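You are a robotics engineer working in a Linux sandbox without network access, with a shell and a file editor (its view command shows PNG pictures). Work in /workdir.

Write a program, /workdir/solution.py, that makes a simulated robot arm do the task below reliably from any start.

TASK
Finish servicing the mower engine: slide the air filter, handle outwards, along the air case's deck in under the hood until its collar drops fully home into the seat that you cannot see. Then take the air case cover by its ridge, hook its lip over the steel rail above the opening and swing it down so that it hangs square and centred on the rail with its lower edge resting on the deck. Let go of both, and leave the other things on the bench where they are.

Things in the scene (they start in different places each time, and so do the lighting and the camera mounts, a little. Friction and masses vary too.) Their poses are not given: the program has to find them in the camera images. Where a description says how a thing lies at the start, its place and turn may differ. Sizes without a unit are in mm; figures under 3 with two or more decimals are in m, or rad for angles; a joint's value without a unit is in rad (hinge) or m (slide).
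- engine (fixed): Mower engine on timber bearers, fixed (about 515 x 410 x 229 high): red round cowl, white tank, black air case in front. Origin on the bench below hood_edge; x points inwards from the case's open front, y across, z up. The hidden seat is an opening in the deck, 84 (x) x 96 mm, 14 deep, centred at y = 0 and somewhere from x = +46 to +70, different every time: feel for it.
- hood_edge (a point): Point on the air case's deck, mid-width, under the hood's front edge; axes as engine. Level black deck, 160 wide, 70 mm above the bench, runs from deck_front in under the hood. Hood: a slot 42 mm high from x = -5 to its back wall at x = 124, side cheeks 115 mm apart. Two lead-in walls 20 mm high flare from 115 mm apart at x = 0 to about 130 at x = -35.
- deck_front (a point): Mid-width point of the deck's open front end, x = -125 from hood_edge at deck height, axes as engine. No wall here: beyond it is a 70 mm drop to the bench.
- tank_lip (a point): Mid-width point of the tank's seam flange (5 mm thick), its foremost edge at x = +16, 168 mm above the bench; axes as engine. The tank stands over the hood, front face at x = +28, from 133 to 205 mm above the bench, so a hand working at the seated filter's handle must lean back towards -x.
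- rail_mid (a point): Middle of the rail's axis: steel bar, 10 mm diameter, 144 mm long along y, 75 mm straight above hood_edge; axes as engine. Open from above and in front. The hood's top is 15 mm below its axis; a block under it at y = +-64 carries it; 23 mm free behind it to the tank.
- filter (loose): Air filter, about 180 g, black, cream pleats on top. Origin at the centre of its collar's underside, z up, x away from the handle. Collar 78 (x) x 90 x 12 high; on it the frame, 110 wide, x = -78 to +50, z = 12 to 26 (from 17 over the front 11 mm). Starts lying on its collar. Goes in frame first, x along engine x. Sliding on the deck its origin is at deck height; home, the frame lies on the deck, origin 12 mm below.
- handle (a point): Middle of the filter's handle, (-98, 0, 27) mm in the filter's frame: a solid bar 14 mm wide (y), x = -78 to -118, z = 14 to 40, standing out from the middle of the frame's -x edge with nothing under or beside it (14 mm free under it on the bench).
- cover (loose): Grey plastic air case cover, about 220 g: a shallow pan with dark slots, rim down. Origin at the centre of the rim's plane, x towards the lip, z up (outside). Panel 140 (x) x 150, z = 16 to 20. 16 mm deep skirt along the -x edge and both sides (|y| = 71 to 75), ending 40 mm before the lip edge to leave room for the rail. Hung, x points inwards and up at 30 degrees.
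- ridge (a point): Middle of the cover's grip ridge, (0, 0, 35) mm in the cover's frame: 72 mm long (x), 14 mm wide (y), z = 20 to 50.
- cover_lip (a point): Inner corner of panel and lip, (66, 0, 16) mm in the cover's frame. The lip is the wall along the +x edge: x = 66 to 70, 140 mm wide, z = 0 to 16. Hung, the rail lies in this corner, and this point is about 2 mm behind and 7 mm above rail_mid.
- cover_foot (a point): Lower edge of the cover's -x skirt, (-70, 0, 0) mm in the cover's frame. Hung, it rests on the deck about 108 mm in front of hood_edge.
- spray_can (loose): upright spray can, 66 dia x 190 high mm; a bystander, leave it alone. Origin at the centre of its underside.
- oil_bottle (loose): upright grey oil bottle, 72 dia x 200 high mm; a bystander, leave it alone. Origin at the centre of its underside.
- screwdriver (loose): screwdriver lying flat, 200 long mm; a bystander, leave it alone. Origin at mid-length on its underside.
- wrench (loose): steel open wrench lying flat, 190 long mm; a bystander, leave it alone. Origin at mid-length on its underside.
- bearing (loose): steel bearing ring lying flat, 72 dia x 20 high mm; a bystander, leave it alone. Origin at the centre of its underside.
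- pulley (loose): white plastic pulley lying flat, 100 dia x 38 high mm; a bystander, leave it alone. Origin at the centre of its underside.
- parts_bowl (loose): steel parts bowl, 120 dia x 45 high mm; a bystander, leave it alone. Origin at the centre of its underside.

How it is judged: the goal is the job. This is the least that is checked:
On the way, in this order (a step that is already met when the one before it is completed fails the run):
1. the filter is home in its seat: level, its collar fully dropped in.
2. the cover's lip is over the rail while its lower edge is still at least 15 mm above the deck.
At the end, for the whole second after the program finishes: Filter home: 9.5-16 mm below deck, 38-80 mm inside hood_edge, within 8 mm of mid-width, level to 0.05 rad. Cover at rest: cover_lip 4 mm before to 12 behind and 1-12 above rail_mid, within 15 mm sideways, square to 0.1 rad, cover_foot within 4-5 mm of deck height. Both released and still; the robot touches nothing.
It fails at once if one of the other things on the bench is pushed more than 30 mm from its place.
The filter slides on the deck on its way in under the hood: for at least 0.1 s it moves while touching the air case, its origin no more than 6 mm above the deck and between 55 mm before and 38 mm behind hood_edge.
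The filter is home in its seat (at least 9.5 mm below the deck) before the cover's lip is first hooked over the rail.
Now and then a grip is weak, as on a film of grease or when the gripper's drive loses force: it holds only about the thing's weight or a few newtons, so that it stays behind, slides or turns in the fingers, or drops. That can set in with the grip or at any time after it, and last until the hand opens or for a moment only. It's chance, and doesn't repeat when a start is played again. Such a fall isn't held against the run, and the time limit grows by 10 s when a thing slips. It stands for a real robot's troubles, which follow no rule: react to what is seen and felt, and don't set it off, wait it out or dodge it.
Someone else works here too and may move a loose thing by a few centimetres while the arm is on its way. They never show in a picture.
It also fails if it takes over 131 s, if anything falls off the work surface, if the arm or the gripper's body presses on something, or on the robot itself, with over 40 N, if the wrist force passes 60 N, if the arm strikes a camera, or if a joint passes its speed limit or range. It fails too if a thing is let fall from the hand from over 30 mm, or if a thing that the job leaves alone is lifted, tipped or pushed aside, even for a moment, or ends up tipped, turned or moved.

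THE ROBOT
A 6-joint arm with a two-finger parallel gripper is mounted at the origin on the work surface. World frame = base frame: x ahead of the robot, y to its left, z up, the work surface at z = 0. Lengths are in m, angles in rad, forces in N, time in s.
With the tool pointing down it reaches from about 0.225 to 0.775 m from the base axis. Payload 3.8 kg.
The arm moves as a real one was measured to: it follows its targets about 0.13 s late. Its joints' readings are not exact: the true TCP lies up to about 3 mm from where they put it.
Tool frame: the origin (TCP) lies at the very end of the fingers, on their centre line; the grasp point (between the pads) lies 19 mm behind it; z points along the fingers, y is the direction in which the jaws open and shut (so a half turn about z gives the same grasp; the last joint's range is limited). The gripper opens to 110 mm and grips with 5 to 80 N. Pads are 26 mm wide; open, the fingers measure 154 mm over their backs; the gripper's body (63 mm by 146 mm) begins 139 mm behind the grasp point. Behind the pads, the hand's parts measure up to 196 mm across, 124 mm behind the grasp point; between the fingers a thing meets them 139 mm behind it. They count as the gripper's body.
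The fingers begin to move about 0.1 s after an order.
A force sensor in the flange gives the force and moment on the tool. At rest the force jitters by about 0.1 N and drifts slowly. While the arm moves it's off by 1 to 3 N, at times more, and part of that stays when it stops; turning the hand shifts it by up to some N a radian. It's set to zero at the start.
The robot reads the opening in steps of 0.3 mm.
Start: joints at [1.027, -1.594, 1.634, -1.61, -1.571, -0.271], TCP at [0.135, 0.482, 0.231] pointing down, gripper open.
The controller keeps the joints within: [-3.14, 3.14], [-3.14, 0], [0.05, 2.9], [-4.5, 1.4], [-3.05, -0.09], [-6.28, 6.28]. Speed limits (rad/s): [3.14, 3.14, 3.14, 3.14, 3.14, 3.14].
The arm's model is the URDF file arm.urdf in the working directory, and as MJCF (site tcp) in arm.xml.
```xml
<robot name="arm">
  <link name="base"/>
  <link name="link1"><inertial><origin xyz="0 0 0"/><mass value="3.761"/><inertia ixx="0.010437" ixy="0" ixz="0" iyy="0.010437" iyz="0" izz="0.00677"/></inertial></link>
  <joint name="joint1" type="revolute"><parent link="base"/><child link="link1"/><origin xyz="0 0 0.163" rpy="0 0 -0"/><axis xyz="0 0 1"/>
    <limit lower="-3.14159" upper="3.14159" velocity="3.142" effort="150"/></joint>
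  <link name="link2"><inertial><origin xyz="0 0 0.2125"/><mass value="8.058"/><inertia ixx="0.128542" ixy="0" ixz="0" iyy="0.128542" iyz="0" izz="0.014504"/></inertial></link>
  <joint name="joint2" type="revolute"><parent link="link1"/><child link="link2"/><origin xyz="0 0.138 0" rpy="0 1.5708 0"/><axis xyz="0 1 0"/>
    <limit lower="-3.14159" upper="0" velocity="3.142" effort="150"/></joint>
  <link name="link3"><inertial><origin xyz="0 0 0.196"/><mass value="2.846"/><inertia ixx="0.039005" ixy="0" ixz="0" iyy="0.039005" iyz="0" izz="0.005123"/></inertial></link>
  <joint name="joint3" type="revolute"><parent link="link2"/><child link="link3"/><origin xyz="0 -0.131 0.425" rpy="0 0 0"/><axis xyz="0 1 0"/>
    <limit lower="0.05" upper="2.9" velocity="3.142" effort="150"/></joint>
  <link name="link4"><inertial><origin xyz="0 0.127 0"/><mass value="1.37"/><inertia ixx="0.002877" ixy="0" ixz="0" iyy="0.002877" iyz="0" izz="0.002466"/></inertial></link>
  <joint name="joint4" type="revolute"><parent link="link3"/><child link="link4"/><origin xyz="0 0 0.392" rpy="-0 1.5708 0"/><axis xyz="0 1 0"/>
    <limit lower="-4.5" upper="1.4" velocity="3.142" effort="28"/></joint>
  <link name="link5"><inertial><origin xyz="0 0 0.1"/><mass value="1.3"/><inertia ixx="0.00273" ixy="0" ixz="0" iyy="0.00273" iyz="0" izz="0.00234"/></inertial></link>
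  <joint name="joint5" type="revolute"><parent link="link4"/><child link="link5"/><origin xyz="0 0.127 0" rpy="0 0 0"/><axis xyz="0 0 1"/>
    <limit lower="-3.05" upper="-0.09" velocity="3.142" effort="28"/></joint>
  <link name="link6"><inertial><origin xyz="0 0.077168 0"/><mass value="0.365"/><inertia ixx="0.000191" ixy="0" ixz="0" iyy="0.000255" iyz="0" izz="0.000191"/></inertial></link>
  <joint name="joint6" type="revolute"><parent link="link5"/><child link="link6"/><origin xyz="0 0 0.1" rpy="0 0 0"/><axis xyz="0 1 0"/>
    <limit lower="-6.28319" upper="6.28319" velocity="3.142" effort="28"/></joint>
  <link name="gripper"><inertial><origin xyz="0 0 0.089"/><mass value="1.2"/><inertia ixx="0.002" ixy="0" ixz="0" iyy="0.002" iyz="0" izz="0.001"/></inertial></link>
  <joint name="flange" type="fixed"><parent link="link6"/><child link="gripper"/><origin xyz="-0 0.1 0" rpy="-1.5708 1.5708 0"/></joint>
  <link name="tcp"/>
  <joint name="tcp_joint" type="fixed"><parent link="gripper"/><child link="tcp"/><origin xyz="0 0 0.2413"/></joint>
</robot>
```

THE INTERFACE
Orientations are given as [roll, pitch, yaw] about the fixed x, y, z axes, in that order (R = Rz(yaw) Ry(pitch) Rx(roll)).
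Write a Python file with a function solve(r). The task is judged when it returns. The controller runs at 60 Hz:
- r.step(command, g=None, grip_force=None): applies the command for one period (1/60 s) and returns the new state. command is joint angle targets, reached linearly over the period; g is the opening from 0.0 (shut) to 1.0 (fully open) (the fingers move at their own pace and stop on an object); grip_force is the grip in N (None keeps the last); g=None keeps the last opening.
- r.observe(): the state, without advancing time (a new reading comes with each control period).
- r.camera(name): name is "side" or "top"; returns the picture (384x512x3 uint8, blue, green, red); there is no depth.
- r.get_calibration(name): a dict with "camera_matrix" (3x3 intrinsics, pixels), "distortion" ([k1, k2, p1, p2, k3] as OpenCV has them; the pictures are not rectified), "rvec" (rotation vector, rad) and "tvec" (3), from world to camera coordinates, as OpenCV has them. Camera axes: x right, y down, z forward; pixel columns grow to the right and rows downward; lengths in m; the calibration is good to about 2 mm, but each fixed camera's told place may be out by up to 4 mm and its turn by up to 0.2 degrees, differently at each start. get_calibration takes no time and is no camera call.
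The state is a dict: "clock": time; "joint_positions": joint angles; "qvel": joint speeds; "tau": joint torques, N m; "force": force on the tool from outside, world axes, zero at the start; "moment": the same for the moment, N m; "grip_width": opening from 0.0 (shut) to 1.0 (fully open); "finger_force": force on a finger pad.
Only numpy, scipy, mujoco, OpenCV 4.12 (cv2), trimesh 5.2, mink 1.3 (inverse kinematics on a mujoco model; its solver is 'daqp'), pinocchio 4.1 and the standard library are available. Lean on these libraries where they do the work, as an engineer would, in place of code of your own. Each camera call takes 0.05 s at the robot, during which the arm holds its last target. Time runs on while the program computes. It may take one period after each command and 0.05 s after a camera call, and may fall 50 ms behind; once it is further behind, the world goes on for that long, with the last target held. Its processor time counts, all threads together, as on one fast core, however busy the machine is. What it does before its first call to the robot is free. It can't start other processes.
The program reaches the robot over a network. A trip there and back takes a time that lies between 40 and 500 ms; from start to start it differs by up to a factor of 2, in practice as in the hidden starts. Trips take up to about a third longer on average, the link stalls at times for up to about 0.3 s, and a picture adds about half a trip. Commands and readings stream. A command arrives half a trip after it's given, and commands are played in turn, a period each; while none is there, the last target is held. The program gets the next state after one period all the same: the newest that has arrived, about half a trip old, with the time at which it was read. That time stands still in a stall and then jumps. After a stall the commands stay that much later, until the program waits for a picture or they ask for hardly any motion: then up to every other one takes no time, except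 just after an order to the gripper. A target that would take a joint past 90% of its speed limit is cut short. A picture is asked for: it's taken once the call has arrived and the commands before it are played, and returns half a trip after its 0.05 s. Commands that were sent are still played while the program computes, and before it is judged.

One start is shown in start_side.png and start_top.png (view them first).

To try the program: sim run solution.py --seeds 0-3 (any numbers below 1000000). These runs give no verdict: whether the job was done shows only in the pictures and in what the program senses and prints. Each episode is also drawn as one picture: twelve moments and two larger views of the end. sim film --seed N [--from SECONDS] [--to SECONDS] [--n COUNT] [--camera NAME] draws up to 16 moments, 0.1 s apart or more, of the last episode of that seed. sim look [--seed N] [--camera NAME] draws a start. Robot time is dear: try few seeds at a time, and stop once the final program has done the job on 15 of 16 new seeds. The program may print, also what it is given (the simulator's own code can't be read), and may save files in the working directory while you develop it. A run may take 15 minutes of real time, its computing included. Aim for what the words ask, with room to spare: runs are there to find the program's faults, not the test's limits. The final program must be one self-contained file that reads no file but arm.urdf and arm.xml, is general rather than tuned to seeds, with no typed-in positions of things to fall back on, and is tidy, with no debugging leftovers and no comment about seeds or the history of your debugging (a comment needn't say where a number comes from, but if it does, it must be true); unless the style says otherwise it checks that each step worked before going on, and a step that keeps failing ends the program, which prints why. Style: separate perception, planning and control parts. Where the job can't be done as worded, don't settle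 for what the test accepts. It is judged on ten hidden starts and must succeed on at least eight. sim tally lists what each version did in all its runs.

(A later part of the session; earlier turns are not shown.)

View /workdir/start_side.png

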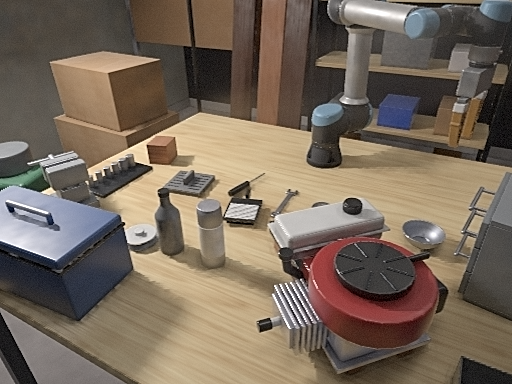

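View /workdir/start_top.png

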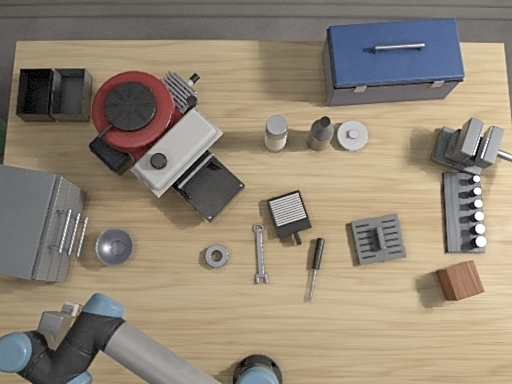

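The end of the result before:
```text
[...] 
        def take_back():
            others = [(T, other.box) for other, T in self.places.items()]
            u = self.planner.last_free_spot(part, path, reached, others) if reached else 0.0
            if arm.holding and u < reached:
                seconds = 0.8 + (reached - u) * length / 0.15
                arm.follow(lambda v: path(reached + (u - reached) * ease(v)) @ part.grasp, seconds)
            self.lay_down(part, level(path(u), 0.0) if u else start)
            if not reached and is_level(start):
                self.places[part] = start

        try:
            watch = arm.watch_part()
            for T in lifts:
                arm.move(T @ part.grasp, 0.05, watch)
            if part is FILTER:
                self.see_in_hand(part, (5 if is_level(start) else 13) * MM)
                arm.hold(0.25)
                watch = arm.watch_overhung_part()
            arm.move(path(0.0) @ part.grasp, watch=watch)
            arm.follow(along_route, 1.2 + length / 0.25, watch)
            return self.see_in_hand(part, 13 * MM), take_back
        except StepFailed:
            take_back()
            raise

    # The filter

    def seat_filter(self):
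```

```bash
cd /workdir; (cat solution.py; cat <<'E'

_s=Job.slide_in
def sl(self,held):
    _s(self,held);self.arm.set_fingers(.024);raise StepFailed('INJECT lost handle')
Job.slide_in=sl
_p=Job.pull_out
def po(self):
    r=_p(self);self.say('pull_out %s'%r);return r
Job.pull_out=po
E
cat rec.py) > ia.py; sim run ia.py --seeds 15
```

```text
seed 15: ran (67.77 s, 0.58 s of it while the program computed)
  peaks (forces smoothed over 0.04 s; joint_speed as a share of its limit): {'wrist_N': 16.17, 'joint_speed': 0.39}
  printed:
     27.0 s  filter, on the deck: INJECT lost handle
     30.9 s  pull_out False
     35.2 s  the filter is home
     66.2 s  cover off its ideal place by 1.0 mm inwards, -0.1 mm across, 0.2 deg
     66.2 s  the cover hangs on the rail
    /workdir/logs/23600_5781.pkl
seed 15 drawn, picture: /workdir/pics/film_32_15.png
1 run
```

```bash
cd /workdir; sim run solution.py --seeds 100-107
```

```text
seed 100: ran (66.33 s, 0.76 s of it while the program computed)
  peaks (forces smoothed over 0.04 s; joint_speed as a share of its limit): {'wrist_N': 15.38, 'joint_speed': 0.49}
  printed:
     33.9 s  the filter is home
     64.8 s  cover off its ideal place by 0.1 mm inwards, -1.2 mm across, -0.0 deg
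     64.8 s  the cover hangs on the rail
seed 101: ran (57.25 s, 0.79 s of it while the program computed)
  peaks (forces smoothed over 0.04 s; joint_speed as a share of its limit): {'wrist_N': 16.8, 'joint_speed': 0.53}
  printed:
     28.5 s  the filter is home
     55.8 s  cover off its ideal place by 0.4 mm inwards, -1.1 mm across, -0.0 deg
     55.8 s  the cover hangs on the rail
seed 102: ran (62.0 s, 0.83 s of it while the program computed)
  peaks (forces smoothed over 0.04 s; joint_speed as a share of its limit): {'wrist_N': 17.44, 'joint_speed': 0.48}; upsets: ['filter was moved 26 mm at 4.2 s']
  printed:
      5.8 s  the filter has moved by 26 mm
     32.5 s  the filter is home
     60.5 s  cover off its ideal place by 0.9 mm inwards, -0.5 mm across, -0.1 deg
     60.5 s  the cover hangs on the rail
seed 103: ran (68.23 s, 1.18 s of it while the program computed)
  peaks (forces smoothed over 0.04 s; joint_speed as a share of its limit): {'wrist_N': 18.83, 'joint_speed': 0.48}; upsets: ['filter was moved 18 mm at 4.1 s']
  printed:
      5.6 s  the filter has moved by 18 mm
     13.8 s  filter, attempt 1: the grip is weak
     14.7 s  the filter has moved by 9 mm
     39.7 s  the filter is home
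     66.8 s  cover off its ideal place by 1.2 mm inwards, 0.6 mm across, 0.3 deg
     66.8 s  the cover hangs on the rail
seed 104: ran (58.99 s, 0.62 s of it while the program computed)
  peaks (forces smoothed over 0.04 s; joint_speed as a share of its limit): {'wrist_N': 15.05, 'joint_speed': 0.43}
  printed:
     27.8 s  the filter is home
     57.5 s  cover off its ideal place by 0.4 mm inwards, 0.1 mm across, 0.0 deg
     57.5 s  the cover hangs on the rail
seed 105: ran (65.68 s, 1.21 s of it while the program computed)
  peaks (forces smoothed over 0.04 s; joint_speed as a share of its limit): {'wrist_N': 16.14, 'joint_speed': 0.45}; upsets: ['filter was moved 29 mm at 5.0 s']
  printed:
      6.0 s  the filter has moved by 29 mm
     32.7 s  the filter is home
     64.2 s  cover off its ideal place by 0.3 mm inwards, 0.1 mm across, 0.0 deg
     64.2 s  the cover hangs on the rail
seed 106: ran (65.33 s, 1.27 s of it while the program computed)
  peaks (forces smoothed over 0.04 s; joint_speed as a share of its limit): {'wrist_N': 16.01, 'joint_speed': 0.43}
  printed:
     34.2 s  the filter is home
     63.7 s  cover off its ideal place by 0.8 mm inwards, -0.5 mm across, 0.2 deg
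     63.7 s  the cover hangs on the rail
seed 107: ran (63.65 s, 0.83 s of it while the program computed)
  peaks (forces smoothed over 0.04 s; joint_speed as a share of its limit): {'wrist_N': 15.14, 'joint_speed': 0.42}
  printed:
     30.7 s  the filter is home
     62.1 s  cover off its ideal place by 0.2 mm inwards, -1.2 mm across, -0.1 deg
     62.1 s  the cover hangs on the rail
seed 100 drawn, picture: /workdir/pics/film_40_100.png
seed 101 drawn, picture: /workdir/pics/film_40_101.png
seed 102 drawn, picture: /workdir/pics/film_40_102.png
seed 103 drawn, picture: /workdir/pics/film_40_103.png
seed 104 drawn, picture: /workdir/pics/film_40_104.png
seed 105 drawn, picture: /workdir/pics/film_40_105.png
seed 106 drawn, picture: /workdir/pics/film_40_106.png
seed 107 drawn, picture: /workdir/pics/film_40_107.png
8 run
```

```bash
cd /workdir; sim run solution.py --seeds 108-115; python -c "
import cv2,glob,numpy as np
o=[]
for s in range(100,116):
    im=cv2.imread(sorted(glob.glob('pics/film_*_%d.png'%s))[-1]);o.append(im[675+20:675+400,60:510])
cv2.imwrite('m.png',np.vstack([np.hstack(o[i:i+4]) for i in range(0,16,4)]))"; sim tally | tail -8
```

View /workdir/m.png

```text
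seed 108: ran (63.59 s, 0.53 s of it while the program computed)
  peaks (forces smoothed over 0.04 s; joint_speed as a share of its limit): {'wrist_N': 15.76, 'joint_speed': 0.33}; upsets: ['filter was moved 27 mm at 3.9 s']
  printed:
      5.1 s  the filter has moved by 27 mm
     30.6 s  the filter is home
     62.1 s  cover off its ideal place by 0.4 mm inwards, -0.2 mm across, -0.0 deg
     62.1 s  the cover hangs on the rail
seed 109: ran (62.95 s, 0.47 s of it while the program computed)
  peaks (forces smoothed over 0.04 s; joint_speed as a share of its limit): {'wrist_N': 15.33, 'joint_speed': 0.44}
  printed:
     31.4 s  the filter is home
     61.4 s  cover off its ideal place by 0.6 mm inwards, 0.1 mm across, 0.3 deg
     61.4 s  the cover hangs on the rail
seed 110: ran (59.66 s, 0.84 s of it while the program computed)
  peaks (forces smoothed over 0.04 s; joint_speed as a share of its limit): {'wrist_N': 15.93, 'joint_speed': 0.37}
  printed:
     27.9 s  the filter is home
     58.2 s  cover off its ideal place by 0.4 mm inwards, 0.3 mm across, -0.1 deg
     58.2 s  the cover hangs on the rail
seed 111: ran (60.1 s, 0.92 s of it while the program computed)
  peaks (forces smoothed over 0.04 s; joint_speed as a share of its limit): {'wrist_N': 16.88, 'joint_speed': 0.46}
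  printed:
     30.7 s  the filter is home
     58.6 s  cover off its ideal place by 0.7 mm inwards, -0.4 mm across, -0.1 deg
     58.6 s  the cover hangs on the rail
seed 112: ran (56.63 s, 0.56 s of it while the program computed)
  peaks (forces smoothed over 0.04 s; joint_speed as a share of its limit): {'wrist_N': 18.35, 'joint_speed': 0.38}
  printed:
     26.5 s  the filter is home
     55.1 s  cover off its ideal place by 0.8 mm inwards, 0.0 mm across, 0.1 deg
     55.1 s  the cover hangs on the rail
seed 113: stopped at 63.37 s: the force at the wrist passed 60 N (63.37 s, 1.88 s of it while the program computed)
  peaks (forces smoothed over 0.04 s; joint_speed as a share of its limit): {'wrist_N': 62.5, 'joint_speed': 0.59}
  printed:
     21.8 s  filter, attempt 1: it turned in the fingers
     30.6 s  filter, attempt 2: the grip is weak
     45.2 s  filter, on the deck: it slid out of the fingers
     53.8 s  filter, attempt 3: it did not drop into its seat
seed 114: ran (62.52 s, 1.36 s of it while the program computed)
  peaks (forces smoothed over 0.04 s; joint_speed as a share of its limit): {'wrist_N': 14.98, 'joint_speed': 0.48}
  printed:
     32.8 s  the filter is home
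     61.0 s  cover off its ideal place by 1.6 mm inwards, 0.1 mm across, 0.1 deg
     61.0 s  the cover hangs on the rail
seed 115: ran (72.47 s, 1.2 s of it while the program computed)
  peaks (forces smoothed over 0.04 s; joint_speed as a share of its limit): {'wrist_N': 17.19, 'joint_speed': 0.38}
  printed:
     29.5 s  the filter is home
     42.0 s  cover, attempt 1: the grip is weak
     71.0 s  cover off its ideal place by 0.7 mm inwards, -0.1 mm across, 0.0 deg
     71.0 s  the cover hangs on the rail
seed 108 drawn, picture: /workdir/pics/film_48_108.png
seed 109 drawn, picture: /workdir/pics/film_48_109.png
seed 110 drawn, picture: /workdir/pics/film_48_110.png
seed 111 drawn, picture: /workdir/pics/film_48_111.png
seed 112 drawn, picture: /workdir/pics/film_48_112.png
seed 113 drawn, picture: /workdir/pics/film_48_113.png
seed 114 drawn, picture: /workdir/pics/film_48_114.png
seed 115 drawn, picture: /workdir/pics/film_48_115.png
8 run
version 6, dev.py: 6 runs, on seeds 5-10; peak wrist force 32 N, highest fall 0 mm, largest shift of a thing to be left alone 0 mm
version 7, ia.py: 2 runs, on seeds 1,7; peak wrist force 56 N, highest fall 1 mm, largest shift of a thing to be left alone 156 mm
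version 8, ib.py: 2 runs, on seeds 5-6; peak wrist force 17 N, highest fall 49 mm, largest shift of a thing to be left alone 2 mm
version 9, ia.py: 2 runs, on seeds 11-12; peak wrist force 38 N, highest fall 43 mm, largest shift of a thing to be left alone 0 mm
version 10, ib.py: 2 runs, on seeds 13-14; peak wrist force 18 N, highest fall 101 mm, largest shift of a thing to be left alone 15 mm
version 11, ia.py: 2 runs, on seeds 11-12; peak wrist force 17 N, highest fall 43 mm, largest shift of a thing to be left alone 0 mm
version 12, ia.py: 1 runs, on seeds 15; peak wrist force 16 N, highest fall 0 mm, largest shift of a thing to be left alone 0 mm
version 13, solution.py as it stands: 16 runs, on seeds 100-115; peak wrist force 62 N, highest fall 1 mm, largest shift of a thing to be left alone 0 mm
```

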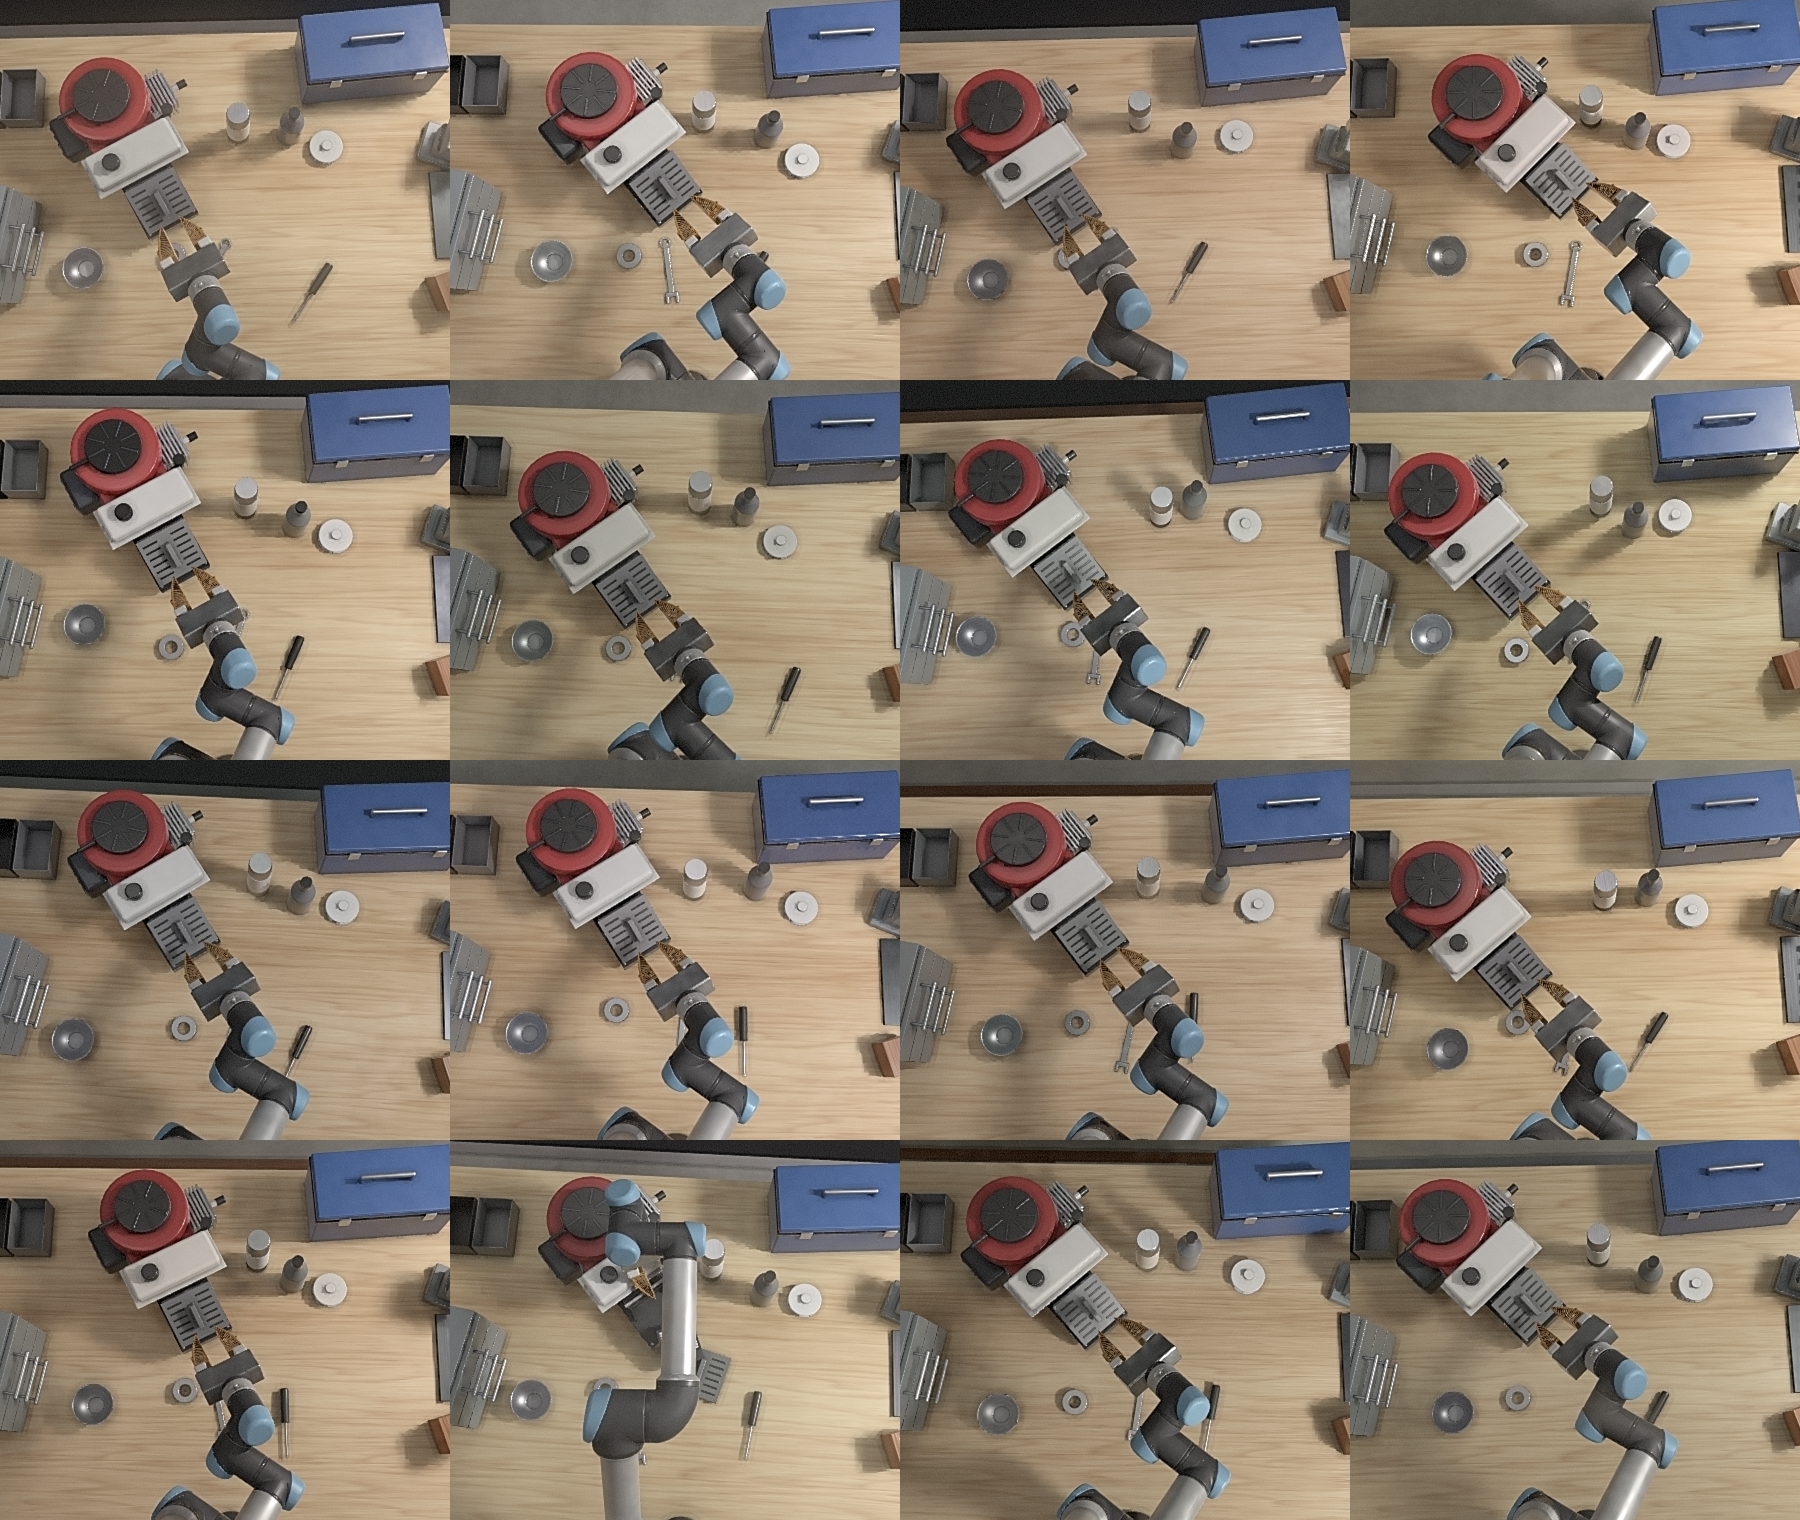

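```bash
cd /workdir; sim film --seed 113 --camera top --from 39 --to 63.3 --n 16; sim film --seed 113 --camera top --from 57.5 --to 58.5 --n 1; ls -t pics | head -2
```

```text
picture: /workdir/pics/part_3_113.png
picture: /workdir/pics/part_4_113.png
part_4_113.png
part_3_113.png
```

View /workdir/pics/part_3_113.png

View /workdir/pics/part_4_113.png

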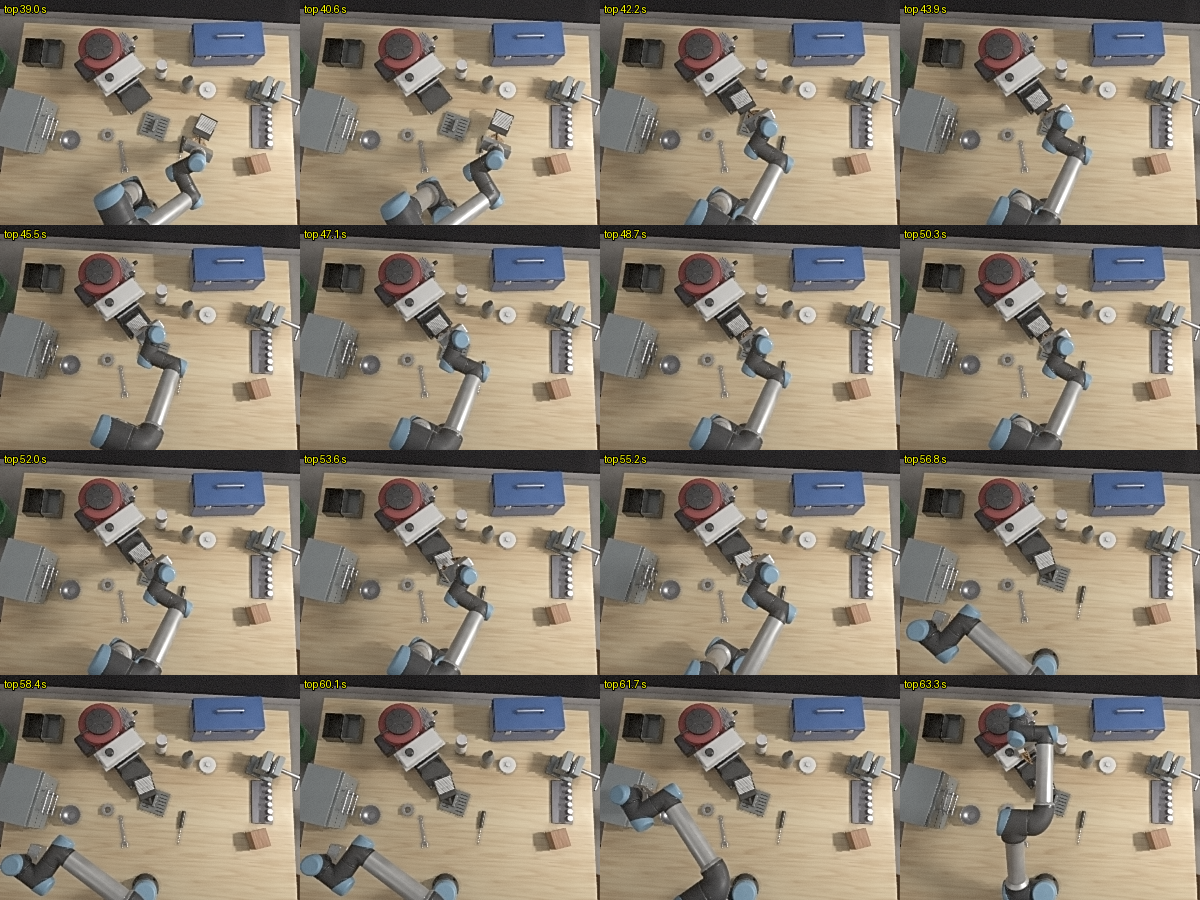

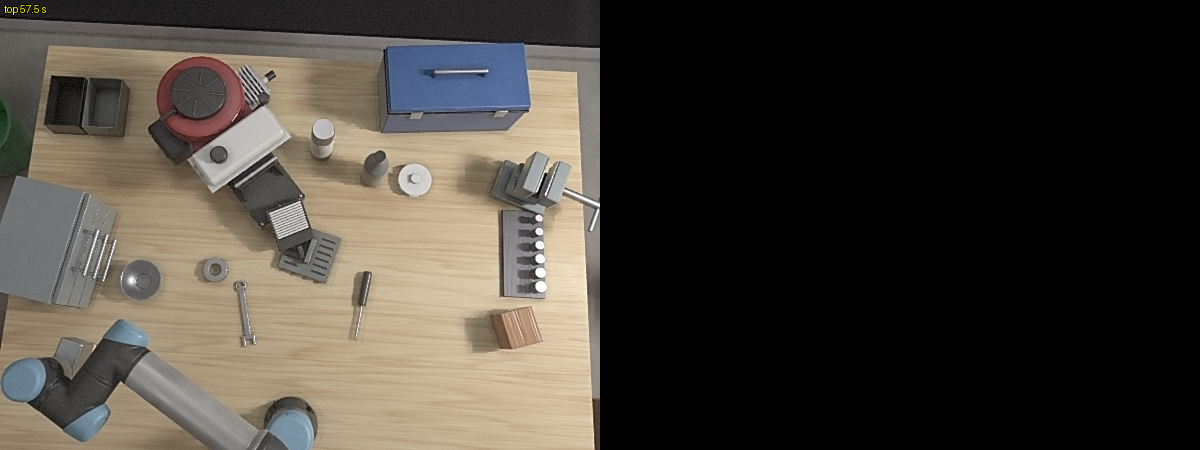

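```bash
cd /workdir; mkdir -p scratch; for f in *; do case $f in solution.py|arm.*|start_*|pics|scratch) ;; *) mv $f scratch/;; esac; done; ls; grep -n -i -E "DEV|seed|open\(|pickle" solution.py; sim tally | tail -1
```

```text
arm.urdf
arm.xml
pics
scratch
solution.py
start_side.png
start_top.png
version 13, solution.py as it stands: 16 runs, on seeds 100-115; peak wrist force 62 N, highest fall 1 mm, largest shift of a thing to be left alone 0 mm
```

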